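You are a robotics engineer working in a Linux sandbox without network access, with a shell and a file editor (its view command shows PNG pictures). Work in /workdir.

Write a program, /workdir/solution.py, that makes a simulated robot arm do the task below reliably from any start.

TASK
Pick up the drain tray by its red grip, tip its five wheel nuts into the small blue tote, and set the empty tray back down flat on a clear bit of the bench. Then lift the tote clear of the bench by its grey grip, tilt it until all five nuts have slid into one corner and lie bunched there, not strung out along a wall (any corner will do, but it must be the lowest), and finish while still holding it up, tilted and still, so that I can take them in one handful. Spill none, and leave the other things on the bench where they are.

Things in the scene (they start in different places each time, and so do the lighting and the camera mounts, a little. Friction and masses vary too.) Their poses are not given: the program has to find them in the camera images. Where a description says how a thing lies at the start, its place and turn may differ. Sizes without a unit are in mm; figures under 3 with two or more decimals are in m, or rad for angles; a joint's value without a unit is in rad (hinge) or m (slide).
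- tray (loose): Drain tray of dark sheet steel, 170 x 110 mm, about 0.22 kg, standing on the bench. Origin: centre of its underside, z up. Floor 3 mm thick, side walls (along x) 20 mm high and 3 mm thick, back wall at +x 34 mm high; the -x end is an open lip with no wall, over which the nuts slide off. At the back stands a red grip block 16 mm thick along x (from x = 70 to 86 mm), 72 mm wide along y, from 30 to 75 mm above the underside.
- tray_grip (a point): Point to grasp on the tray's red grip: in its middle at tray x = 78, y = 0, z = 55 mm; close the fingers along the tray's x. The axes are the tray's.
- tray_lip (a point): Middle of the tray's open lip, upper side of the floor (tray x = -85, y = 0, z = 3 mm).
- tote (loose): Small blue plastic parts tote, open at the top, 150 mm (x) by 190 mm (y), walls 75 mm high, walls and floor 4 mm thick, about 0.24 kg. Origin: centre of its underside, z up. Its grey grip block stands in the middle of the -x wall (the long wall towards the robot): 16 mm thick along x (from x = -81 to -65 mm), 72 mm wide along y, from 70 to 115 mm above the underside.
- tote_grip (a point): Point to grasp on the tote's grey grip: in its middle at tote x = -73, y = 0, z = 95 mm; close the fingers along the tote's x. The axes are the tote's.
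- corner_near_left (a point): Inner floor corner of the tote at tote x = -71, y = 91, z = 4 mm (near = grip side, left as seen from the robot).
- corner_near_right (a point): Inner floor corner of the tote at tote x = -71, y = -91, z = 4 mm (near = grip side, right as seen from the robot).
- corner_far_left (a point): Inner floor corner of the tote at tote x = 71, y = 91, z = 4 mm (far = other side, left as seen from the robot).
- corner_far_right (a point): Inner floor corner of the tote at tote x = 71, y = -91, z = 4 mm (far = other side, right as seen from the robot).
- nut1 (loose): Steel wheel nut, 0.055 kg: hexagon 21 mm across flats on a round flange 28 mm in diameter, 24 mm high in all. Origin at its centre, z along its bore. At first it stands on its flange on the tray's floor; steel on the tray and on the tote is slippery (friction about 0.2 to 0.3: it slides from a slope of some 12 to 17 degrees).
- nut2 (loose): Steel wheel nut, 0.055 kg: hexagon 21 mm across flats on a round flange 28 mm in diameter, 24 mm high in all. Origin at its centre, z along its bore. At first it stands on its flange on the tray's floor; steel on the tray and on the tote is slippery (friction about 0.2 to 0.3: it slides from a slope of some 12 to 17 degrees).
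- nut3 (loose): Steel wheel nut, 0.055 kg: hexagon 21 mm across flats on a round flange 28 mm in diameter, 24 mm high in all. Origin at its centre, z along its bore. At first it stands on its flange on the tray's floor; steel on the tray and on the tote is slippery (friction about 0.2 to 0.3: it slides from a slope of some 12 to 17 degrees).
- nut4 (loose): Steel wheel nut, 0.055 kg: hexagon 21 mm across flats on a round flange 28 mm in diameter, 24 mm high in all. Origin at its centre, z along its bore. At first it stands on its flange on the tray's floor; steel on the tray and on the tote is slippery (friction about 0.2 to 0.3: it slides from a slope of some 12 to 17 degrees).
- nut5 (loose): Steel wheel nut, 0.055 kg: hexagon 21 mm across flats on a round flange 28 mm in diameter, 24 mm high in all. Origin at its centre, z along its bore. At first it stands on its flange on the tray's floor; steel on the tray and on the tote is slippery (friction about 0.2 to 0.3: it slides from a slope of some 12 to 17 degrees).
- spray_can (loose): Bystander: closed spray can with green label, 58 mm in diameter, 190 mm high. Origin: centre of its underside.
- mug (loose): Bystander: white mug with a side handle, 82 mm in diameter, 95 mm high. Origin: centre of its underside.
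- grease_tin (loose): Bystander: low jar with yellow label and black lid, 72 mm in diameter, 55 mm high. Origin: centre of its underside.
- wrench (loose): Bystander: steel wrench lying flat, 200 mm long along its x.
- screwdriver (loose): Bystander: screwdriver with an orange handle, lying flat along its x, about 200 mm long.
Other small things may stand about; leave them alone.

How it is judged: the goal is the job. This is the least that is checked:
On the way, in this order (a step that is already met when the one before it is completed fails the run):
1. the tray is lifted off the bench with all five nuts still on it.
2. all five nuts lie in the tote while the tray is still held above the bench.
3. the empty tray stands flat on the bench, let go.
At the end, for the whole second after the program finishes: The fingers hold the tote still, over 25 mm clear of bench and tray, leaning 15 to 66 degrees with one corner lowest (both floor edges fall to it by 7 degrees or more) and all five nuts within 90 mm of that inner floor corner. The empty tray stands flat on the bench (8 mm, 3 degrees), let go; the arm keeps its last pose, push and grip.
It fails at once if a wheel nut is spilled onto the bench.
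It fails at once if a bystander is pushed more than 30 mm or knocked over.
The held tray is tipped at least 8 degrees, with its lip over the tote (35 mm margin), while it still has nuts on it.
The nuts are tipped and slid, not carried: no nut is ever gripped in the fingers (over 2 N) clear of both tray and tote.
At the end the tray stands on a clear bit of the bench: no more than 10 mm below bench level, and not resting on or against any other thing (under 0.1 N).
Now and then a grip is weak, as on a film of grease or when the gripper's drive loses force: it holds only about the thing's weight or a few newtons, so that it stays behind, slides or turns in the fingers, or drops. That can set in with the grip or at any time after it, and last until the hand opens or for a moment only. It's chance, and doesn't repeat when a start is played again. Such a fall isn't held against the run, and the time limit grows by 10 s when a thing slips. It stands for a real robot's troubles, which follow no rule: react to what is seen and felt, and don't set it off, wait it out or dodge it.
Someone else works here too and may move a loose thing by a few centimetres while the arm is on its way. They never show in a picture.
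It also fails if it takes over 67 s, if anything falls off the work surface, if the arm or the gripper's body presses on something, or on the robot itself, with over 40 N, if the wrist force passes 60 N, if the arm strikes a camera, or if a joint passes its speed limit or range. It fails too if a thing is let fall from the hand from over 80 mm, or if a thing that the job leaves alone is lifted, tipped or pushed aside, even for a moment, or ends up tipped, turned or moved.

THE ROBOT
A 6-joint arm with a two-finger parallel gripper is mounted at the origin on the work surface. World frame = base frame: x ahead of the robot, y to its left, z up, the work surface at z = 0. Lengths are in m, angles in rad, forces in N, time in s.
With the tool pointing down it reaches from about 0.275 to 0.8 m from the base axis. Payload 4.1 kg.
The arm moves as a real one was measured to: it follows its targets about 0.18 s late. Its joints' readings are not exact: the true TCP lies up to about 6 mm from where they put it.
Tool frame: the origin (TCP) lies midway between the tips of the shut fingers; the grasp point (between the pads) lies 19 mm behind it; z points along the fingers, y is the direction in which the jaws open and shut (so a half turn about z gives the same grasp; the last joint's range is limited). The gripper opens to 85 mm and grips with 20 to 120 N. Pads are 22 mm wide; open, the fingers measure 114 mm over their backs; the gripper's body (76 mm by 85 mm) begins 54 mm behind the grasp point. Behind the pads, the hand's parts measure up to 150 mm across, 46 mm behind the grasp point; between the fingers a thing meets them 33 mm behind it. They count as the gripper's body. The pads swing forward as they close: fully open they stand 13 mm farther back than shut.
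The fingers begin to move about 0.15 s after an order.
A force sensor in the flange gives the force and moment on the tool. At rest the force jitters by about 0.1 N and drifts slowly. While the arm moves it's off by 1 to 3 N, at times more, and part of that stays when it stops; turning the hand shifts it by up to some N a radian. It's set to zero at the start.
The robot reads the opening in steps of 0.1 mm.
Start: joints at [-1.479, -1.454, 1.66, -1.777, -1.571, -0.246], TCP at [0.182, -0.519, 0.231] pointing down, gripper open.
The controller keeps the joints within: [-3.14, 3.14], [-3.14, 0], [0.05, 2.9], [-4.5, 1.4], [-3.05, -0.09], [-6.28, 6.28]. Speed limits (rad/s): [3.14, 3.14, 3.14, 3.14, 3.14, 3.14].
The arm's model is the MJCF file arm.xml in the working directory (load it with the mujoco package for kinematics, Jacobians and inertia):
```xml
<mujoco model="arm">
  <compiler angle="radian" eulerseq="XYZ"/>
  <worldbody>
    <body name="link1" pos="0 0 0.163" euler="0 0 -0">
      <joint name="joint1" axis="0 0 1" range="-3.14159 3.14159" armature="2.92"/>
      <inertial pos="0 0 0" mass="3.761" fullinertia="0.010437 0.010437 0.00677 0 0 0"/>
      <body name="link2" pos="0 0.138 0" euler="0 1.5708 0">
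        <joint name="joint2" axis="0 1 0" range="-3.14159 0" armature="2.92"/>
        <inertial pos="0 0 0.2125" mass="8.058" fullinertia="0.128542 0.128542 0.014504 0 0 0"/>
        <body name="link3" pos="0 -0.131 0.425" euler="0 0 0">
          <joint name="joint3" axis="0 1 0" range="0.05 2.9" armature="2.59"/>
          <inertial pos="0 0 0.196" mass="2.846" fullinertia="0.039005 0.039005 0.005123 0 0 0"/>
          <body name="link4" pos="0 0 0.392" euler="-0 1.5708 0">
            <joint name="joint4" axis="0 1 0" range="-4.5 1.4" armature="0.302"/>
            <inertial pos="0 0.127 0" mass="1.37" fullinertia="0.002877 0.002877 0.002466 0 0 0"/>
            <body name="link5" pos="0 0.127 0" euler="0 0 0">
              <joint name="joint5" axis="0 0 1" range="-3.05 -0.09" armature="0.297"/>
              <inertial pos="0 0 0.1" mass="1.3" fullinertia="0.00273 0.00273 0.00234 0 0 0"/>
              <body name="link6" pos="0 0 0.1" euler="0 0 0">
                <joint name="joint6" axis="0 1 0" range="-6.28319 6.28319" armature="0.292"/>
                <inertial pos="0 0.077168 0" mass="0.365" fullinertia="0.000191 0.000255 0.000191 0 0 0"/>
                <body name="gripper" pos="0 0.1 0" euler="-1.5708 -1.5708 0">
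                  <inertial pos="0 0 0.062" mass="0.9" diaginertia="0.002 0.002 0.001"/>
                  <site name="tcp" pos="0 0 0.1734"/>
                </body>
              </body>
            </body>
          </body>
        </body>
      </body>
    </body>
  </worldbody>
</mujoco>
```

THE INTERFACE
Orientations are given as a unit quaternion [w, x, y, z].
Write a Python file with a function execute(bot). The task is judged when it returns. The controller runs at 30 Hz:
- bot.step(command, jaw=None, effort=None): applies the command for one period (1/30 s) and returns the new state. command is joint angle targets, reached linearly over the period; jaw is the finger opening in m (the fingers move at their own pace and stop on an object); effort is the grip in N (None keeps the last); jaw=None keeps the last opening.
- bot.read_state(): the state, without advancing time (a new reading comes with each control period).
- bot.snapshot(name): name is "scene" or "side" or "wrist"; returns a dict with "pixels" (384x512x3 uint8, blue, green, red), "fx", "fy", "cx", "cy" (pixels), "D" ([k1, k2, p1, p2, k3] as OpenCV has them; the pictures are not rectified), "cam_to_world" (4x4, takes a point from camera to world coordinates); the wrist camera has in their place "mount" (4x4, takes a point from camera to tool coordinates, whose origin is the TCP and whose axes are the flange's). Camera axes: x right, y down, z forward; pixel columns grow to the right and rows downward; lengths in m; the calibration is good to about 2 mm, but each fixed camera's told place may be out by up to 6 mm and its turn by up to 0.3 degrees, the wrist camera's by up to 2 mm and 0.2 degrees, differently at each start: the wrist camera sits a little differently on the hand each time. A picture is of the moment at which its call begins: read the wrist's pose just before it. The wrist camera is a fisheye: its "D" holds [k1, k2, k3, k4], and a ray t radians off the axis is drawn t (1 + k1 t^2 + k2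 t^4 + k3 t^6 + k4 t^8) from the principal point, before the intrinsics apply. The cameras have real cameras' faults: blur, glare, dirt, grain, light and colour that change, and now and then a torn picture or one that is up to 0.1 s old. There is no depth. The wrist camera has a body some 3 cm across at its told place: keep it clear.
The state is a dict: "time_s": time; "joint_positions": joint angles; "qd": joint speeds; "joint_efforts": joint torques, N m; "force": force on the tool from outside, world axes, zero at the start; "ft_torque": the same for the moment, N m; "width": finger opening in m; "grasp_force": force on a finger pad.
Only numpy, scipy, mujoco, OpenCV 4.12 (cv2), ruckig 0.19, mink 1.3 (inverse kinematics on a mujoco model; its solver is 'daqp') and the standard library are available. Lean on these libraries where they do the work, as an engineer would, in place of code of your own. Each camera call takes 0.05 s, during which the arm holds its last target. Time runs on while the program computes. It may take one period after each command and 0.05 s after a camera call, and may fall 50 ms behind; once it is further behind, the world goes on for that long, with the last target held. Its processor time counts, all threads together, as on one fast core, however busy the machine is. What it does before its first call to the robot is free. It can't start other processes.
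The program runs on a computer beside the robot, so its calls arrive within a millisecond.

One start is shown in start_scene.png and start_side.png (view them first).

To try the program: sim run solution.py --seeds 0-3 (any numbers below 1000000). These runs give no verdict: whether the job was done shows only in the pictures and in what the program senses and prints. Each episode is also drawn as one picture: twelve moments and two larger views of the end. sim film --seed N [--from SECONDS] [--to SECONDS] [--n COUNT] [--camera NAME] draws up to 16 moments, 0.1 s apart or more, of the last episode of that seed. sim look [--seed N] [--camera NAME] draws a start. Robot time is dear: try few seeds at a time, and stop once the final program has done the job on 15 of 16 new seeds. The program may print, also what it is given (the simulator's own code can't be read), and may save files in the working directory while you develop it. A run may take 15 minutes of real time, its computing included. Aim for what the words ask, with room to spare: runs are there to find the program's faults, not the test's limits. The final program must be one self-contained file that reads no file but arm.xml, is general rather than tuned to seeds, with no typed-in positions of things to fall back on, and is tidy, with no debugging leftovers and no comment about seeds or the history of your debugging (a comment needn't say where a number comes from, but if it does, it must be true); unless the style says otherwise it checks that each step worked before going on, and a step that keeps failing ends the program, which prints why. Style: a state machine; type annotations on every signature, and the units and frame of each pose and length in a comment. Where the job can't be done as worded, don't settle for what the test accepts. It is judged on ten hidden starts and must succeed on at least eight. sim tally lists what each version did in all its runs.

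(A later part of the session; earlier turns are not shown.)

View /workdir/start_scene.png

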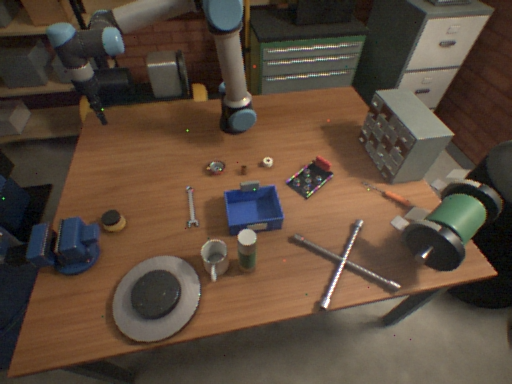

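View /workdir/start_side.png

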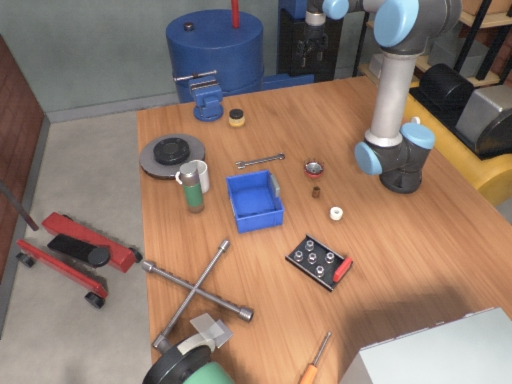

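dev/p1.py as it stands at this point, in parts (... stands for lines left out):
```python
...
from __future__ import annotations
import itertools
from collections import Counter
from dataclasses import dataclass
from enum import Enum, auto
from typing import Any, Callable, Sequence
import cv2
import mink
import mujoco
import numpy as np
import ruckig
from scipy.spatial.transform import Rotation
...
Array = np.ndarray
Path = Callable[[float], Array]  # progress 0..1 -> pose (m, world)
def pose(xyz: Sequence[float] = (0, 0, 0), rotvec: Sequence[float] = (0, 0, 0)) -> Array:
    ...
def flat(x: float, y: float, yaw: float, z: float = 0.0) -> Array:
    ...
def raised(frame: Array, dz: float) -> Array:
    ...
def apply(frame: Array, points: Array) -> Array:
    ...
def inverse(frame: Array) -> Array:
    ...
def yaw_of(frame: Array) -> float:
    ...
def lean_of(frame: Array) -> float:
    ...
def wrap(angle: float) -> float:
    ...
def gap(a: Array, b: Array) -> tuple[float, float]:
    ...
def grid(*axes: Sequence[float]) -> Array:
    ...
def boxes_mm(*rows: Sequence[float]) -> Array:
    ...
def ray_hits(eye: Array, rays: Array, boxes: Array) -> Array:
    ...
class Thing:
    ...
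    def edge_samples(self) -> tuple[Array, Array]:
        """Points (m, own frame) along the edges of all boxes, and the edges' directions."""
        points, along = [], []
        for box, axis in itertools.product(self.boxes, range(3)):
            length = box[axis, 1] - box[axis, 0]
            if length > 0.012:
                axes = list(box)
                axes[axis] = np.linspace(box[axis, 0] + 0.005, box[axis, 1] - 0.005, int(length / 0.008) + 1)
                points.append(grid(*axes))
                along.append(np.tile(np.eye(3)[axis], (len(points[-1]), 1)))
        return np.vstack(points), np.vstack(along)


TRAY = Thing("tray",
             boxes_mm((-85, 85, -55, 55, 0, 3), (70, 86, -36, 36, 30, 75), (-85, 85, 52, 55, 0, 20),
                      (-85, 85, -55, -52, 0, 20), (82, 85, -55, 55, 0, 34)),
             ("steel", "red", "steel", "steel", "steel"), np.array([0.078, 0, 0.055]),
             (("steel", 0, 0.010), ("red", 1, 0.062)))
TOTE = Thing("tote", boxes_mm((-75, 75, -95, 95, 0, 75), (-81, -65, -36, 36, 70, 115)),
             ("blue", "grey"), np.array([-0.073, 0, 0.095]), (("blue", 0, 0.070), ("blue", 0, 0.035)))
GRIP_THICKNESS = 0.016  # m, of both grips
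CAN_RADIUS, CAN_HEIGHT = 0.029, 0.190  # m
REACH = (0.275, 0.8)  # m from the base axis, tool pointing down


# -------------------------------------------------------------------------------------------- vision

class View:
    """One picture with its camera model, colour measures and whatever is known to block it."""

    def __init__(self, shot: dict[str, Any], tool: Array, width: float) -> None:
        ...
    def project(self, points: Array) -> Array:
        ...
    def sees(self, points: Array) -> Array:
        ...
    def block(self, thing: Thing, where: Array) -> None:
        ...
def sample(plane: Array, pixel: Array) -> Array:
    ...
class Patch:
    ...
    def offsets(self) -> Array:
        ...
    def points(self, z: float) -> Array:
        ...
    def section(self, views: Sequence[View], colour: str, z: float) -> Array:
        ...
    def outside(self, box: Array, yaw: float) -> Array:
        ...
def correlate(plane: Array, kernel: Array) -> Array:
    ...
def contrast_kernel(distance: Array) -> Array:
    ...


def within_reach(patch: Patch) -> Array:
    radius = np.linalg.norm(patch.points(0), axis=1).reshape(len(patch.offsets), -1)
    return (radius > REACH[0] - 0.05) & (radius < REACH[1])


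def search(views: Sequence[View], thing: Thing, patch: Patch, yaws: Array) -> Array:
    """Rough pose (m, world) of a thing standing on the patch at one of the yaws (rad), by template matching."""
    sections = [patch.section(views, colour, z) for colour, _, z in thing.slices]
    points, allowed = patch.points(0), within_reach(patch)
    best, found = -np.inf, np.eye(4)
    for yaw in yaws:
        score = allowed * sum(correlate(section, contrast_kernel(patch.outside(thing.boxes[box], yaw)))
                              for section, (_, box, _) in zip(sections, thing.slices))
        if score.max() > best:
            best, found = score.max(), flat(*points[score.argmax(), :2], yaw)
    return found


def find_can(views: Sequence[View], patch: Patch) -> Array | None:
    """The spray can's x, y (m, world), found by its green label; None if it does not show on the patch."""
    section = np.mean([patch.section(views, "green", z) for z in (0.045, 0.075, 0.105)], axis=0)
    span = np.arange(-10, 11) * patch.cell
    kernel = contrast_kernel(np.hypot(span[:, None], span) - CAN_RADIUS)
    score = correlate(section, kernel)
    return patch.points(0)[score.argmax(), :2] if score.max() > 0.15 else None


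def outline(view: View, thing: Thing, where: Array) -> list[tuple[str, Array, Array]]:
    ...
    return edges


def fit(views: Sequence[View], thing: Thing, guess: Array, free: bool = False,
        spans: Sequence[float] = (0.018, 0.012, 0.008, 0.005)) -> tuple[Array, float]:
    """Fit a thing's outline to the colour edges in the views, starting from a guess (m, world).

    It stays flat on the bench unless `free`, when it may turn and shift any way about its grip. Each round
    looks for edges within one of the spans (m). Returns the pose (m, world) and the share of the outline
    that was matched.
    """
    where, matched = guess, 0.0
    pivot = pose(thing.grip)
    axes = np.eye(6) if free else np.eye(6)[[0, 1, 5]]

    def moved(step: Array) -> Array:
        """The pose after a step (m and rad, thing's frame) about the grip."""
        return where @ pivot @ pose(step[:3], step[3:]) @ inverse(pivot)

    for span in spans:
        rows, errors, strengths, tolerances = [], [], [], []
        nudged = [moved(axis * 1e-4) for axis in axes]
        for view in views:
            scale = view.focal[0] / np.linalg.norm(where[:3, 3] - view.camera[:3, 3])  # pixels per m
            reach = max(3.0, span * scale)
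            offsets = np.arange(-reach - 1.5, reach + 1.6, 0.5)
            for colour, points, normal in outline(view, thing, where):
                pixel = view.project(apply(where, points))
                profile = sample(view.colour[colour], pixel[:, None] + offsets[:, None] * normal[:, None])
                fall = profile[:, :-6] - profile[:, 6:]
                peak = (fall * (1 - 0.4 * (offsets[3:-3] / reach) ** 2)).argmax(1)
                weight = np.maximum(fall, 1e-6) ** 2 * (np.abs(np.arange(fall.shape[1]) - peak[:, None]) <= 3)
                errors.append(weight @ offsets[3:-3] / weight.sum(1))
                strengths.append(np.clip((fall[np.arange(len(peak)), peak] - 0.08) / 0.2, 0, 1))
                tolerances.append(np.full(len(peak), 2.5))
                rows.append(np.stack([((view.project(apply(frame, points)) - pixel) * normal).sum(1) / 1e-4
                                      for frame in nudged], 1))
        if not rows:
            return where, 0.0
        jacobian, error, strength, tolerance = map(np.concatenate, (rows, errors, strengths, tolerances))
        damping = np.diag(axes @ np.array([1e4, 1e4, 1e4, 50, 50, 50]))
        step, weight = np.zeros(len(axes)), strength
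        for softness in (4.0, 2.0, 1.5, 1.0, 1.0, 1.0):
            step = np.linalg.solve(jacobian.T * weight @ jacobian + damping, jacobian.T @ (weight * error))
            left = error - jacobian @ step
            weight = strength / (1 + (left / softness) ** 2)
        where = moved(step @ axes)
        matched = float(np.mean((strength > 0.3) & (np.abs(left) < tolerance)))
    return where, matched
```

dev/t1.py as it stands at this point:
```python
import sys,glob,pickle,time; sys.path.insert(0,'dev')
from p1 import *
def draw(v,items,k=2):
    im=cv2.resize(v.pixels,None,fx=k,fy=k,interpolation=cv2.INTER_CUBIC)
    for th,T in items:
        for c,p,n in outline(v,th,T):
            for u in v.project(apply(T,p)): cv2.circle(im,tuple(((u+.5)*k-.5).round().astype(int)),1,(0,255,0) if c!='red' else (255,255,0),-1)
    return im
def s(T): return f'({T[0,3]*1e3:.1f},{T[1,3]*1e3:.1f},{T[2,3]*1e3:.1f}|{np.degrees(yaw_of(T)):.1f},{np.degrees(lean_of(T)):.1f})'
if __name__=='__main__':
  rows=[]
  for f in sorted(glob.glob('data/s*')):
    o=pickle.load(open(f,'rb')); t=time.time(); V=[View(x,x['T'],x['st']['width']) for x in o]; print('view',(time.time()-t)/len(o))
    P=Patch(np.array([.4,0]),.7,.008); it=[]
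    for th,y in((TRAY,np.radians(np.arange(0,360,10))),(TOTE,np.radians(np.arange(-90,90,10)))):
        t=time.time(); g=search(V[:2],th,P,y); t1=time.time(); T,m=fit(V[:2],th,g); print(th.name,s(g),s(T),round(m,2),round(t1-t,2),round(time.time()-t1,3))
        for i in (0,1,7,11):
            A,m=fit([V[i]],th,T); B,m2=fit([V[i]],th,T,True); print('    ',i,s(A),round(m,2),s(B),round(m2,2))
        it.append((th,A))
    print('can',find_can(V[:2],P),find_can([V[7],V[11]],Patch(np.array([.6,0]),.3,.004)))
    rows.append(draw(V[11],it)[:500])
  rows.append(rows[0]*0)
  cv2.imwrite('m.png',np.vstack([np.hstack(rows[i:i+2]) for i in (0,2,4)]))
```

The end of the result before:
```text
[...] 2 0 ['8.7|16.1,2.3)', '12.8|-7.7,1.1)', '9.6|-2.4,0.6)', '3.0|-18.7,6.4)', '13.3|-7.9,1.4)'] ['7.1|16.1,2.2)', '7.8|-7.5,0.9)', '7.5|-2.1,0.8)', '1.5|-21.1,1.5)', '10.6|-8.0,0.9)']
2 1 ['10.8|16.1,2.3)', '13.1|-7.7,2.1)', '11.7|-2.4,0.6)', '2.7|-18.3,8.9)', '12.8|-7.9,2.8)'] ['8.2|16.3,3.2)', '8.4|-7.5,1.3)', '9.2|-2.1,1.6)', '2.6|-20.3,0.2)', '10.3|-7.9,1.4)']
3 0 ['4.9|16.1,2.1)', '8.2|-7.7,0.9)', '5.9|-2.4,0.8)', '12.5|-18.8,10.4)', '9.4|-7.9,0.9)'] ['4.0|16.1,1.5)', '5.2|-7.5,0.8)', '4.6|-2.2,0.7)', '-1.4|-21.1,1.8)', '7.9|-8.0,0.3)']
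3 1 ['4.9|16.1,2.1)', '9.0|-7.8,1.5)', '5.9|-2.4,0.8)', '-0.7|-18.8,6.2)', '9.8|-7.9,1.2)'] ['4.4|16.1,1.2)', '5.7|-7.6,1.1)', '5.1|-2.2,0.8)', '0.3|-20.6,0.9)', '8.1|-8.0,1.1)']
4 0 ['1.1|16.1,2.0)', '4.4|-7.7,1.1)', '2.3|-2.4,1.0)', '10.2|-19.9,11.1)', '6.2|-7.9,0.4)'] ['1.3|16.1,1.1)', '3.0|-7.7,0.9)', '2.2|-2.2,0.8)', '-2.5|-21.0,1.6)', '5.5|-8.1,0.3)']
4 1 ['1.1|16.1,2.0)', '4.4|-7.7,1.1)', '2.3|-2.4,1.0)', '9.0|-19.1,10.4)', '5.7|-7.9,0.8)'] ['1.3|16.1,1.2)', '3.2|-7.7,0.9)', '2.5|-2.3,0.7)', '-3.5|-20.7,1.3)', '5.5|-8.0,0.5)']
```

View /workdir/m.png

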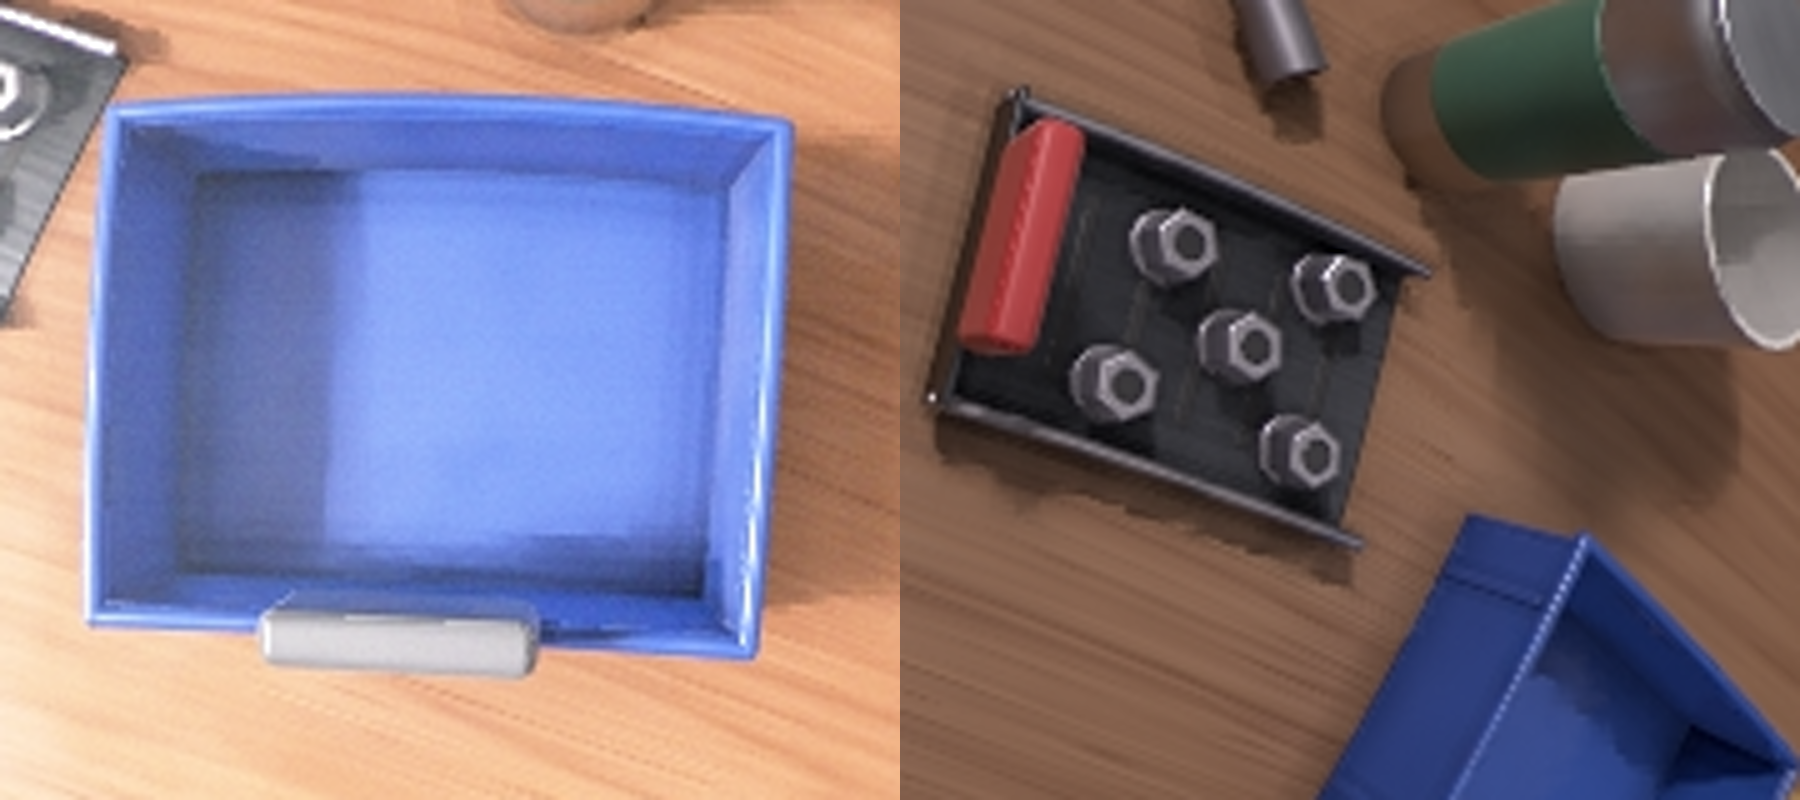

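```bash
cd /workdir; python - <<'E'
s=open('dev/p1.py').read()
s=s.replace('''TOTE = Thing("tote", boxes_mm((-75, 75, -95, 95, 0, 75), (-81, -65, -36, 36, 70, 115)),
             ("blue", "grey"), np.array([-0.073, 0, 0.095]), (("blue", 0, 0.070), ("blue", 0, 0.035)))''',
'''TOTE = Thing("tote",
             boxes_mm((-75, 75, -95, 95, 0, 75), (-81, -65, -36, 36, 70, 115), (-79, 79, -99, 99, 70, 76)),
             ("blue", "grey", "blue"), np.array([-0.073, 0, 0.095]), (("blue", 2, 0.073), ("blue", 0, 0.005)))
TOTE_INSIDE = np.array([0.071, 0.091])  # m, half the inner floor along the tote's x and y
TOTE_FLOOR = 0.004  # m, tote z
TRAY_LIP = np.array([-0.085, 0, 0])  # m, tray frame: the lip's underside''')
a=s.index('def search('); b=s.index('def find_can')
s=s[:a]+'''def search(views: Sequence[View], thing: Thing, patch: Patch, yaws: Array) -> list[Array]:
    """Up to three rough poses (m, world) of a thing standing on the patch at one of the yaws (rad), best first."""
    sections = [patch.section(views, colour, z) for colour, _, z in thing.slices]
    points, allowed = patch.points(0), within_reach(patch)
    scored = []
    for yaw in yaws:
        score = allowed * sum(correlate(section, contrast_kernel(patch.outside(thing.boxes[box], yaw)))
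                              for section, (_, box, _) in zip(sections, thing.slices))
        scored.append((float(score.max()), flat(*points[score.argmax(), :2], yaw)))
    found: list[Array] = []
    for _, where in sorted(scored, key=lambda item: -item[0]):
        if len(found) < 3 and all(gap(where, other)[1] > 0.6 for other in found):
            found.append(where)
    return found


def locate(views: Sequence[View], thing: Thing, patch: Patch, yaws: Array) -> Array | None:
    """Pose (m, world) of a thing standing on the patch; None if its outline is not seen there."""
    best, found = GOOD_MATCH, None
    for guess in search(views, thing, patch, yaws):
        where, matched = fit(views, thing, guess)
        if matched > best:
            best, found = matched, flat(*where[:2, 3], yaw_of(where))
        if best > 0.85:
            break
    return found


'''+s[b:]
s=s.replace('axes = np.eye(6) if free else np.eye(6)[[0, 1, 5]]','axes = np.eye(6) if free else np.eye(6)[[0, 1, 2, 5]]')
s=s.replace("It stays flat on the bench unless `free`, when it may turn and shift any way about its grip.","It stays level unless `free`, when it may turn any way about its grip.")
s=s.replace('''REACH = (0.275''','''GOOD_MATCH = 0.65  # share of an outline that must be found for a fit to count
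REACH = (0.275''')
s=s.replace('''    score = correlate(section, kernel)
''','''    score = correlate(section, kernel) * (np.linalg.norm(patch.points(0), axis=1) < REACH[1] + 0.05).reshape(section.shape)
''')
open('dev/p1.py','w').write(s)
E
cat > dev/p2.py <<'E'


# ------------------------------------------------------------------------------------------ planning

GRASP_DEPTH = 0.019  # m, from the TCP back to the point between the pads
# Spheres around the hand and the wrist camera: x, y, z (m, tool frame) and radius (m).
HAND = np.array([(0, 45, -20, 16), (0, -45, -20, 16), (0, 55, -65, 24), (0, -55, -65, 24), (0, 0, -110, 46),
                 (0, 0, -170, 46), (66, 8, -142, 26)]) / 1000
TRAY_UNDERSIDE = grid(np.linspace(-0.085, 0.085, 35), np.linspace(-0.057, 0.057, 5), [0.0])  # m, tray frame
TRAY_RIM = np.vstack([grid(np.linspace(-0.085, 0.085, 9), [-0.057, 0.057], [0.0]),
                      grid([-0.085, 0.085], [-0.028, 0, 0.028], [0.0])])  # m, tray frame
TRAVEL_HEIGHT = 0.25  # m, world z of the empty hand's TCP on its way: above the spray can
CARRY_HEIGHT = 0.126  # m, world z of the carried tray's lowest point: above the mug and the tote's grip
CARRY_TILT = np.radians(-3)  # rad, lip up
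POUR_TILT = np.radians(34)  # rad, lip down
CAN_ROOM = 0.035  # m, the distance from the spray can that is wanted
HOLD_LEAN = np.radians(47)  # rad, the tote's last lean
HOLD_HEIGHT = 0.060  # m, world z of the tilted tote's lowest point


def grasp_in(thing: Thing, side: int) -> Array:
    """The TCP's pose (m, thing's frame) on its grip; side (+1 or -1) is the thing's y that the camera is on."""
    return flat(thing.grip[0], 0, side * np.pi / 2, thing.grip[2] - GRASP_DEPTH) @ pose(rotvec=(np.pi, 0, 0))


def can_clearance(can: Array, points: Array, radii: Array | float = 0.0) -> float:
    """Least distance (m) between the can at x, y (m, world) and spheres at the points (m, world)."""
    aside = np.linalg.norm(points[:, :2] - can, axis=1) - CAN_RADIUS
    return float(np.min(np.maximum(aside, points[:, 2] - CAN_HEIGHT) - radii))


def hand_clearance(can: Array, tool: Array) -> float:
    """Least distance (m) between the can and the hand with its TCP at this pose (m, world)."""
    return can_clearance(can, apply(tool, HAND[:, :3]), HAND[:, 3])


def tray_clearance(can: Array, tray: Array, tool_in_tray: Array) -> float:
    """Least distance (m) between the can and the tray at this pose (m, world) with the hand that holds it."""
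    return min(can_clearance(can, apply(tray, TRAY_RIM)), hand_clearance(can, tray @ tool_in_tray))


def line(start: Array, end: Array, via: Array | None = None, turn: float | None = None) -> Path:
    """Path between two poses (m, world), straight or bowed towards a point `via` (m, world).

    `turn` (rad) is the turn about world z to make on the way; by default the shorter one.
    """
    turn = wrap(yaw_of(end) - yaw_of(start)) if turn is None else turn
    rest = Rotation.from_matrix((flat(0, 0, turn) @ start)[:3, :3].T @ end[:3, :3]).as_rotvec()
    a, c = start[:3, 3], end[:3, 3]
    b = (a + c) / 2 if via is None else via

    def path(s: float) -> Array:
        out = flat(0, 0, s * turn) @ start @ pose(rotvec=s * rest)
        out[:3, 3] = (1 - s) ** 2 * a + 2 * s * (1 - s) * b + s * s * c
        return out
    return path


def carried(level: Array) -> Array:
    """The tray's carrying pose (m, world) above a level pose on the bench."""
    return flat(*level[:2, 3], yaw_of(level), CARRY_HEIGHT) @ pose((0.085, 0, 0), (0, -CARRY_TILT, 0)) \
        @ pose((-0.085, 0, 0))


def plan_carry(start: Array, end: Array, can: Array, tool_in_tray: Array) -> Path | None:
    """Shortest path of the tray between two poses (m, world) that keeps away from the can and within reach."""
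    wanted = min(CAN_ROOM, *(tray_clearance(can, tray, tool_in_tray) - 0.003 for tray in (start, end)))
    middle = (start[:3, 3] + end[:3, 3]) / 2
    bows = grid(np.linspace(-0.3, 0.3, 7), np.linspace(-0.3, 0.3, 7), [0.0, 0.2, 0.4])
    turn = wrap(yaw_of(end) - yaw_of(start))
    turns = [turn] if abs(turn) < 2 else [turn, turn - np.sign(turn) * 2 * np.pi]
    for bow, turn in itertools.product(bows[np.argsort(np.linalg.norm(bows, axis=1))], turns):
        path = line(start, end, middle + bow, turn)
        if all(tray_clearance(can, tray, tool_in_tray) >= wanted
               and REACH[0] < np.linalg.norm((tray @ tool_in_tray)[:2, 3]) < REACH[1]
               for tray in map(path, np.linspace(0.04, 0.96, 24))):
            return path
    return None


def headroom(points: Array) -> Array:
    """Height (m) that the tray's underside keeps above points (m, tote frame) in and around the tote."""
    margin = 0.009
    beyond_wall = (np.abs(points[:, :2]) - TOTE_INSIDE).max(1)
    beyond_grip = (np.abs(points[:, :2] - TOTE.grip[:2]) - (0.008, 0.036)).max(1)
    # The tote's grip; the mug, should it stand by the tote; the rim; the nuts on the floor.
    return np.select([beyond_grip < margin, beyond_wall > 0.016, beyond_wall > -margin], [0.115, 0.095, 0.076],
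                     0.050) + margin


def tipped(lip: Array, tilt: float) -> Array:
    """The tray's lowest safe pose (m, tote frame) at a tilt (rad), its lip at the level pose `lip` (m, tote)."""
    tray = lip @ pose(rotvec=(0, -tilt, 0)) @ pose(-TRAY_LIP)
    points = apply(tray, TRAY_UNDERSIDE)
    return raised(tray, float(np.max(headroom(points) - points[:, 2])))


def plan_pour(tote: Array, tray: Array, can: Array, tool_in_tray: Array) -> Array | None:
    """Where to hold the lip (level pose, m, tote frame): low, well inside the walls and away from the can."""
    exits = grid([0.0, -0.04], [-0.038, 0.038], [0.0])  # m, lip frame: where nuts leave it and pass the rim
    best, found = np.inf, None
    for skew, end, x, y in itertools.product(np.radians([0, 10, -10, 20, -20, 30, -30, 40, -40]), (1, -1),
                                             (0.003, -0.005, 0.011), (0.035, 0.048)):
        lip = flat(x, end * y, end * np.pi / 2 + skew)
        inside = (TOTE_INSIDE - np.abs(apply(lip, exits)[:, :2])).min()
        cost = 0.02 * abs(wrap(yaw_of(tote @ lip) - yaw_of(tray))) + 1.5 * max(0.03 - inside, 0)
        if inside < 0.010 or cost + 0.06 > best:
            continue
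        poses = [tote @ tipped(lip, tilt) for tilt in (0.0, POUR_TILT / 2, POUR_TILT)]
        room = min(tray_clearance(can, where, tool_in_tray) for where in poses)
        radius = np.linalg.norm((poses[0] @ tool_in_tray)[:2, 3])
        cost += apply(poses[1], TRAY_LIP)[2] + 3 * max(CAN_ROOM - room, 0)
        if room > 0.012 and REACH[0] < radius < REACH[1] and cost < best:
            best, found = cost, lip
    return found


def leaning(tote: Array, corner: Array, slope: Array) -> Array:
    """The held tote's pose (m, world) above its place on the bench, `tote`, with its floor falling.

    corner: the signs of the low corner's x and y; slope: lean (rad) times downhill direction, in the tote's x, y.
    """
    low = np.array([*(corner * (0.075, 0.095)), 0.0])
    inward = np.array([*(corner * 0.05 * np.linalg.norm(slope)), 0.0])  # keeps the rim above the tote's place
    out = tote @ pose(low - inward, (-slope[1], slope[0], 0)) @ pose(-low)
    return raised(out, HOLD_HEIGHT - apply(out, grid(*TOTE.boxes[0]))[:, 2].min())


def downhill(corner: Array, lean: float, bearing: float) -> Array:
    """Slope (rad, tote x and y) towards a corner, `bearing` (rad) off the tote's x axis."""
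    return lean * corner * np.array([np.cos(bearing), np.sin(bearing)])


# ----------------------------------------------------------------------------------------------- arm

PERIOD = 1 / 30  # s
OPEN = 0.085  # m
GRIP_FORCE = 100.0  # N
LEVER = 0.2  # m of path that a radian of turning counts for


class Failure(Exception):
    """A step did not work and may be tried again."""


class Slip(Exception):
    """The held thing is no longer firmly in the fingers."""


class Arm:
    """Cartesian moves, the gripper and the cameras."""

    def __init__(self, bot: Any) -> None:
        self.model = mujoco.MjModel.from_xml_path("arm.xml")
        self.solver = mink.Configuration(self.model)
        self.reading = mink.Configuration(self.model)
        self.task = mink.FrameTask("tcp", "site", position_cost=1.0, orientation_cost=0.3)
        self.limits = [mink.ConfigurationLimit(self.model, min_distance_from_limits=0.02)]
        self.bot = bot
        self.state: dict[str, Any] = bot.read_state()
        self.joints = np.array(self.state["joint_positions"])  # rad, as last ordered
        self.jaw = OPEN  # m, as last ordered
        self.watch: Callable[[], None] | None = None  # called after every period

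    def tool_at(self, joints: Array) -> Array:
        """The TCP's pose (m, world) at these joint angles (rad)."""
        self.reading.update(np.array(joints))
        return self.reading.get_transform_frame_to_world("tcp", "site").as_matrix()

    @property
    def tool(self) -> Array:
        """The TCP's pose (m, world) as read."""
        return self.tool_at(self.state["joint_positions"])

    @property
    def target(self) -> Array:
        """The TCP's pose (m, world) as last ordered."""
        return self.tool_at(self.joints)

    @property
    def force(self) -> Array:
        """Force on the tool (N, world)."""
        return np.array(self.state["force"])

    def tick(self) -> None:
        self.state = self.bot.step(self.joints, jaw=self.jaw, effort=GRIP_FORCE)
        if self.watch:
            self.watch()

    def aim(self, tool: Array) -> None:
        """Order the next period's TCP pose (m, world)."""
        self.solver.update(self.joints)
        self.task.set_target(mink.SE3.from_matrix(tool))
        for _ in range(3):
            velocity = mink.solve_ik(self.solver, [self.task], 1.0, "daqp", damping=1e-6, limits=self.limits)
            self.solver.integrate_inplace(velocity, 1.0)
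        if gap(self.tool_at(self.solver.q), tool)[0] > 0.01:
            raise Failure("a pose is out of the arm's reach")
        step = self.solver.q - self.joints
        self.joints = self.joints + step * min(1.0, 2.4 * PERIOD / (np.abs(step).max() + 1e-9))
        self.tick()

    def follow(self, path: Path, speed: float, accel: float, until: Callable[[], bool] | None = None) -> bool:
        """Move the TCP along a path within speed (m/s) and accel (m/s^2); True if `until` ended it early."""
        knots = np.linspace(0, 1, 25)
        steps = [gap(a, b) for a, b in itertools.pairwise(map(path, knots))]
        travelled = np.cumsum([0.0] + [np.hypot(d, LEVER * turn) + 1e-6 for d, turn in steps])
        request, timing = ruckig.InputParameter(1), ruckig.Trajectory(1)
        request.current_position, request.target_position = [0.0], [travelled[-1]]
        request.max_velocity, request.max_acceleration, request.max_jerk = [speed], [accel], [6 * accel]
        ruckig.Ruckig(1).calculate(request, timing)
        for t in np.arange(PERIOD, timing.duration + PERIOD, PERIOD):
            along = timing.at_time(min(t, timing.duration))[0][0]
            self.aim(path(float(np.interp(along, travelled, knots))))
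            if until and until():
                return True
        return False

    def move(self, tool: Array, speed: float = 0.4, accel: float = 0.9) -> None:
        """Move the TCP straight to a pose (m, world)."""
        self.follow(line(self.target, tool), speed, accel)

    def wait(self, seconds: float) -> None:
        for _ in range(round(seconds / PERIOD)):
            self.tick()

    def settle(self) -> None:
        """Wait until the arm has stood still for as long as a picture can be old."""
        still = 0
        for _ in range(30):
            self.tick()
            resting = np.abs(self.state["qd"]).max() < 0.02
            still = still + 1 if resting and np.abs(self.joints - self.state["joint_positions"]).max() < 0.006 else 0
            if still >= 3:
                return

    def descend(self, tool: Array, speed: float, limit: float) -> bool:
        """Move down to a TCP pose (m, world); stop and return True if pushed up by more than limit (N)."""
        rest = self.force[2]

        def pushed() -> bool:
            return bool(self.force[2] - rest > limit)

        touched = self.follow(line(self.target, tool), speed, 0.6, pushed)
        for _ in range(6):
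            if not touched:
                self.tick()
                touched = pushed()
        if touched:
            self.joints = np.array(self.state["joint_positions"])
        return touched

    def fingers(self, opening: float) -> None:
        """Move the fingers to an opening (m), or until they press on something."""
        self.jaw = opening
        self.wait(0.2)
        for _ in range(50):
            before = self.state["width"]
            self.tick()
            stalled = abs(self.state["width"] - before) < 2e-4 and self.state["grasp_force"] > 0.6 * GRIP_FORCE
            if abs(self.state["width"] - opening) < 0.004 or (stalled and opening < before):
                return

    def look(self, *cameras: str) -> list[View]:
        shots = []
        for name in cameras:
            self.state = self.bot.read_state()
            shots.append((self.bot.snapshot(name), self.tool, self.state["width"]))
        return [View(*shot) for shot in shots]
E
cat > dev/p3.py <<'E'


def run(bot):
    arm=Arm(bot)
    def P(*a): print(f"{arm.state['time_s']:.1f}",*a)
    def S(T): return 'None' if T is None else f'({T[0,3]*1e3:.1f},{T[1,3]*1e3:.1f},{T[2,3]*1e3:.1f}|{np.degrees(yaw_of(T)):.1f},{np.degrees(lean_of(T)):.1f})'
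    V=arm.look('scene','side'); B=Patch(np.array([.4,0]),.6,.008)
    tray=locate(V,TRAY,B,np.radians(np.arange(0,360,10))); tote=locate(V,TOTE,B,np.radians(np.arange(-60,61,10))); can=find_can(V,B)
    P(S(tray),S(tote),can)
    def near(V,th,T): 
        r=locate(V,th,Patch(T[:2,3],.2,.005),yaw_of(T)+np.radians(np.arange(-24,25,6))); P(th.name,S(r)); return r
    def pick(th,T,side):
        G=grasp_in(th,side)
        end=T@G; end[2,3]=TRAVEL_HEIGHT
        s=arm.target
        if s[2,3]<.2: s[2,3]=.22; arm.move(s)
        arm.move(end,.6,1.2)
        arm.move(raised(T@G,.11)); arm.settle(); T=near(arm.look('wrist'),th,T)
        arm.move(raised(T@G,.05)); arm.settle(); T=near(arm.look('wrist'),th,T)
        arm.descend(T@G,.08,12); arm.settle(); near(arm.look('wrist'),th,T)
        arm.fingers(0); P('closed',arm.state['width'],arm.state['grasp_force']); arm.settle()
        def held():
            V=arm.look('wrist'); A,m=fit(V,th,arm.tool@inverse(G),True); P('held',S(G@inverse(arm.tool)@A),m)
        held()
        arm.move(raised(T@G,.015),.06,.3); arm.settle(); held()
        return T,G,held
    tray,G,held=pick(TRAY,tray,-1)
    arm.move(carried(tray)@G,.15,.4); arm.settle(); held()
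    lip=plan_pour(tote,tray,can,G); P('lip',S(lip))
    st=carried(tote@lip@pose(-TRAY_LIP)); path=plan_carry(carried(tray),st,can,G)
    arm.follow(lambda s:path(s)@G,.2,.35); arm.settle(); held()
    V=arm.look('wrist','side','scene'); [v.block(TRAY,st) for v in V]
    for v in V: near([v],TOTE,tote)
    tote=near(V,TOTE,tote); lip=plan_pour(tote,tray,can,G); P('lip',S(lip))
    arm.move(tote@tipped(lip,.1)@G,.12,.3)
    arm.follow(lambda s:tote@tipped(lip,.1+s*(POUR_TILT-.1))@G,.04,.15); arm.wait(.4); held(); arm.look('side','scene')
    st=carried(tote@lip@pose(-TRAY_LIP))
    arm.follow(lambda s:(lambda a:a)(line(tote@tipped(lip,POUR_TILT),st)(s))@G,.25,.6); arm.settle(); held(); arm.look('side','scene')
    path=plan_carry(st,carried(tray),can,G); arm.follow(lambda s:path(s)@G,.3,.6)
    arm.move(raised(tray@G,.01),.2,.6); arm.settle()
    P('touch',arm.descend(raised(tray@G,-.006),.012,3),arm.tool[2,3]); arm.settle()
    arm.fingers(OPEN); arm.move(raised(tray@G,.11)); arm.settle(); near(arm.look('wrist'),TRAY,tray)
    tote,G,held=pick(TOTE,tote,-1)
    c=np.array([1,-1])
    arm.move(leaning(tote,c,np.zeros(2))@G,.15,.4)
    arm.follow(lambda s:leaning(tote,c,s*downhill(c,HOLD_LEAN,np.pi/4))@G,.12,.3); arm.wait(.5); held()
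    arm.wait(.5); held()
def execute(bot): run(bot)
E
cat > dev/logtail.py <<'E'


import pickle as _p, os as _os, traceback as _tb
class _Log:
    def __init__(s,b): s.b=b; s.st=[]; s.sh=[]
    def step(s,c,jaw=None,effort=None):
        r=s.b.step(c,jaw=jaw,effort=effort); s.st.append(dict(r,cmd=np.array(c),jaw=jaw)); return r
    def read_state(s): s.last=s.b.read_state(); return s.last
    def snapshot(s,n):
        r=s.b.snapshot(n); s.sh.append(dict(r,name=n,st=s.last)); return r
_ex=execute
def execute(bot):
    L=_Log(bot)
    try: _ex(L)
    except Exception: print(_tb.format_exc())
    finally:
        n=f'data/{_TAG}_{_os.getpid()}.pkl'; print('log',n); _p.dump((L.st,L.sh),open(n,'wb'))
E
(cat dev/p1.py dev/p2.py dev/p3.py; echo "_TAG='a'"; cat dev/logtail.py) > dev/run.py; time sim run dev/run.py --seeds 0-1
```

```text
seed 0: ran (36.78 s, 0.35 s of it while the program computed)
  peaks (forces smoothed over 0.04 s; joint_speed as a share of its limit): {'wrist_N': 7.89, 'joint_speed': 0.5}
  printed:
    0.1 (561.0,297.0,0.0|82.2,0.0) (522.2,56.0,0.0|16.0,0.0) [0.68  0.072]
    3.8 tray (559.2,295.4,0.0|83.9,0.0)
    4.9 tray (557.5,295.9,0.0|82.0,0.0)
    6.2 tray (556.9,296.5,0.0|82.0,0.0)
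    6.9 closed 0.014846999999999999 98.15890789031982
    7.0 held (-1.1,0.7,0.7|0.4,2.7) 0.7986111111111112
    7.9 held (-1.6,0.7,-0.7|0.6,2.2) 0.7569444444444444
    9.5 held (-3.8,-4.0,2.5|4.2,2.0) 0.5547945205479452
    9.5 lip (3.0,35.0,0.0|80.0,0.0)
    11.3 held (-1.3,-5.9,2.3|0.6,1.3) 0.821917808219178
    11.5 tote None
    11.5 tote None
    11.5 tote (507.1,59.8,0.0|14.9,0.0)
    11.5 tote (524.3,55.3,0.0|15.9,0.0)
    11.5 lip (3.0,35.0,0.0|80.0,0.0)
    16.4 held (-5.1,-2.3,-4.9|4.2,8.1) 0.6140350877192983
    18.0 held (-1.7,-6.0,7.9|0.7,1.6) 0.7586206896551724
    21.8 touch True 0.03625892922898069
    23.8 tray (562.9,294.3,0.0|82.5,0.0)
    27.0 tote (527.2,52.9,0.0|15.9,0.0)
    28.1 tote (527.4,53.2,0.0|15.7,0.0)
    29.4 tote None
    30.2 closed 0.014846999999999999 97.49648451805115
    30.3 held (0.5,0.1,4.1|-0.1,0.2) 0.9807692307692307
    31.2 held (0.2,0.5,3.9|-0.1,0.2) 0.9807692307692307
    34.9 held (0.6,-0.3,2.7|-0.1,0.5) 0.9807692307692307
    35.4 held (0.4,-0.2,2.9|-0.1,0.5) 0.9807692307692307
    log data/a_9375.pkl
seed 1: ran (38.23 s, 0.36 s of it while the program computed)
  peaks (forces smoothed over 0.04 s; joint_speed as a share of its limit): {'wrist_N': 8.4, 'joint_speed': 0.48}
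  printed:
    0.1 (606.5,302.8,0.0|95.4,0.0) (564.4,-109.1,0.0|-7.1,0.0) [0.696 0.064]
    3.9 tray (611.6,307.1,0.0|95.3,0.0)
    4.9 tray (610.8,307.3,0.0|95.4,0.0)
    6.2 tray (610.4,307.6,0.0|95.1,0.0)
    7.0 closed 0.014846999999999999 98.12619209289551
    7.1 held (2.0,0.4,4.2|-0.1,2.7) 0.8881118881118881
    8.0 held (1.1,0.5,1.8|0.1,2.5) 0.8698630136986302
    9.5 held (2.1,6.9,2.2|-0.1,5.8) 0.8251748251748252
    9.5 lip (3.0,48.0,0.0|100.0,0.0)
    12.1 held (1.2,0.5,3.3|0.2,2.8) 0.8082191780821918
    12.2 tote (563.7,-165.7,0.0|-7.9,0.0)
    12.2 tote None
    12.2 tote (555.7,-107.5,0.0|-7.1,0.0)
    12.2 tote (564.4,-107.7,0.0|-7.7,0.0)
    12.2 lip (3.0,48.0,0.0|100.0,0.0)
    17.1 held (2.0,0.7,4.1|0.1,3.1) 0.8698630136986302
    18.7 held (1.3,0.4,3.0|0.4,3.2) 0.815068493150685
    23.0 touch True 0.03623896890772402
    24.9 tray (611.2,308.4,0.0|95.5,0.0)
    28.5 tote (567.2,-111.6,0.0|-8.3,0.0)
    29.6 tote (567.5,-111.5,0.0|-8.2,0.0)
    30.9 tote None
    31.6 closed 0.014846999999999999 97.32186913490295
    31.7 held (2.6,0.2,3.6|0.0,0.5) 0.9811320754716981
    32.6 held (2.6,0.2,2.4|0.2,0.7) 0.9807692307692307
    36.3 held (3.3,-0.1,1.8|0.1,0.9) 0.9811320754716981
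    36.9 held (3.2,-0.0,2.0|0.1,0.7) 0.9811320754716981
    log data/a_9376.pkl
seed 0 drawn, picture: /workdir/pics/film_7_0.png
seed 1 drawn, picture: /workdir/pics/film_7_1.png
2 run

real	2m10.232s
user	0m0.039s
sys	0m0.016s
```

View /workdir/pics/film_7_0.png

```bash
cd /workdir; cat > dev/sheet.py <<'E'
import pickle,sys,cv2,numpy as np
st,sh=pickle.load(open(sys.argv[1],'rb'))
t0,t1=(float(sys.argv[2]),float(sys.argv[3])) if len(sys.argv)>2 else (0,99)
ims=[]
for i,s in enumerate(sh):
    if t0<=s['st']['time_s']<=t1 and (len(sys.argv)<5 or s['name'] in sys.argv[4]):
        im=s['pixels'].copy(); cv2.putText(im,f"{i} {s['st']['time_s']:.1f}",(5,20),0,.7,(0,255,255),2); ims.append(im)
while len(ims)%4: ims.append(ims[0]*0)
cv2.imwrite('m.png',np.vstack([np.hstack(ims[i:i+4]) for i in range(0,len(ims),4)]))
E
python dev/sheet.py data/a_9375.pkl 3 99 wrist; python -c "import matplotlib"
```

View /workdir/m.png

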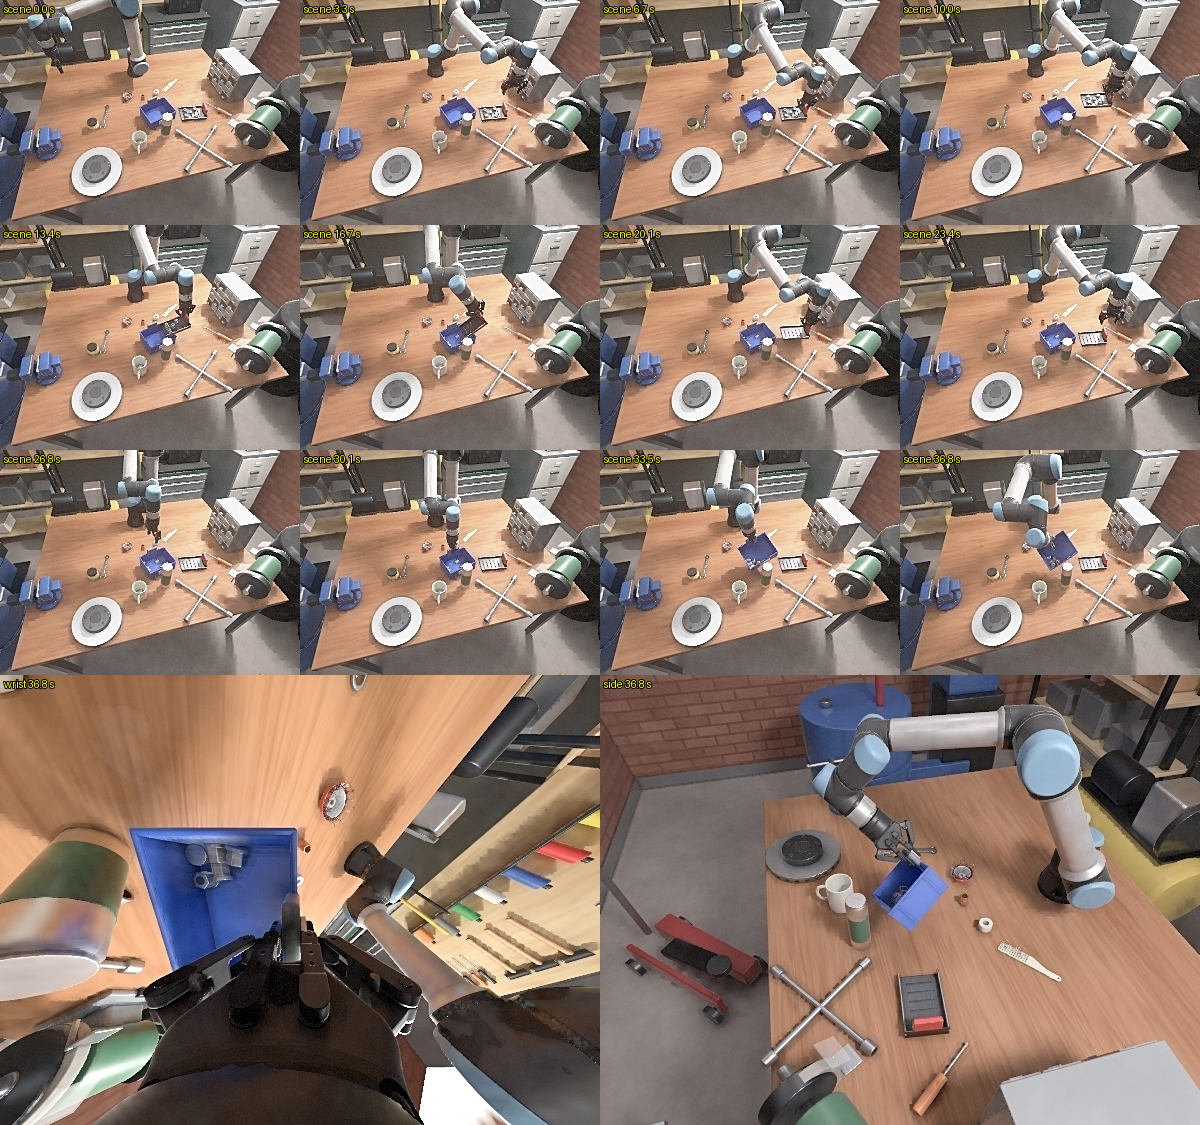

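```text
Traceback (most recent call last):
  File "<string>", line 1, in <module>
    import matplotlib
ModuleNotFoundError: No module named 'matplotlib'
```

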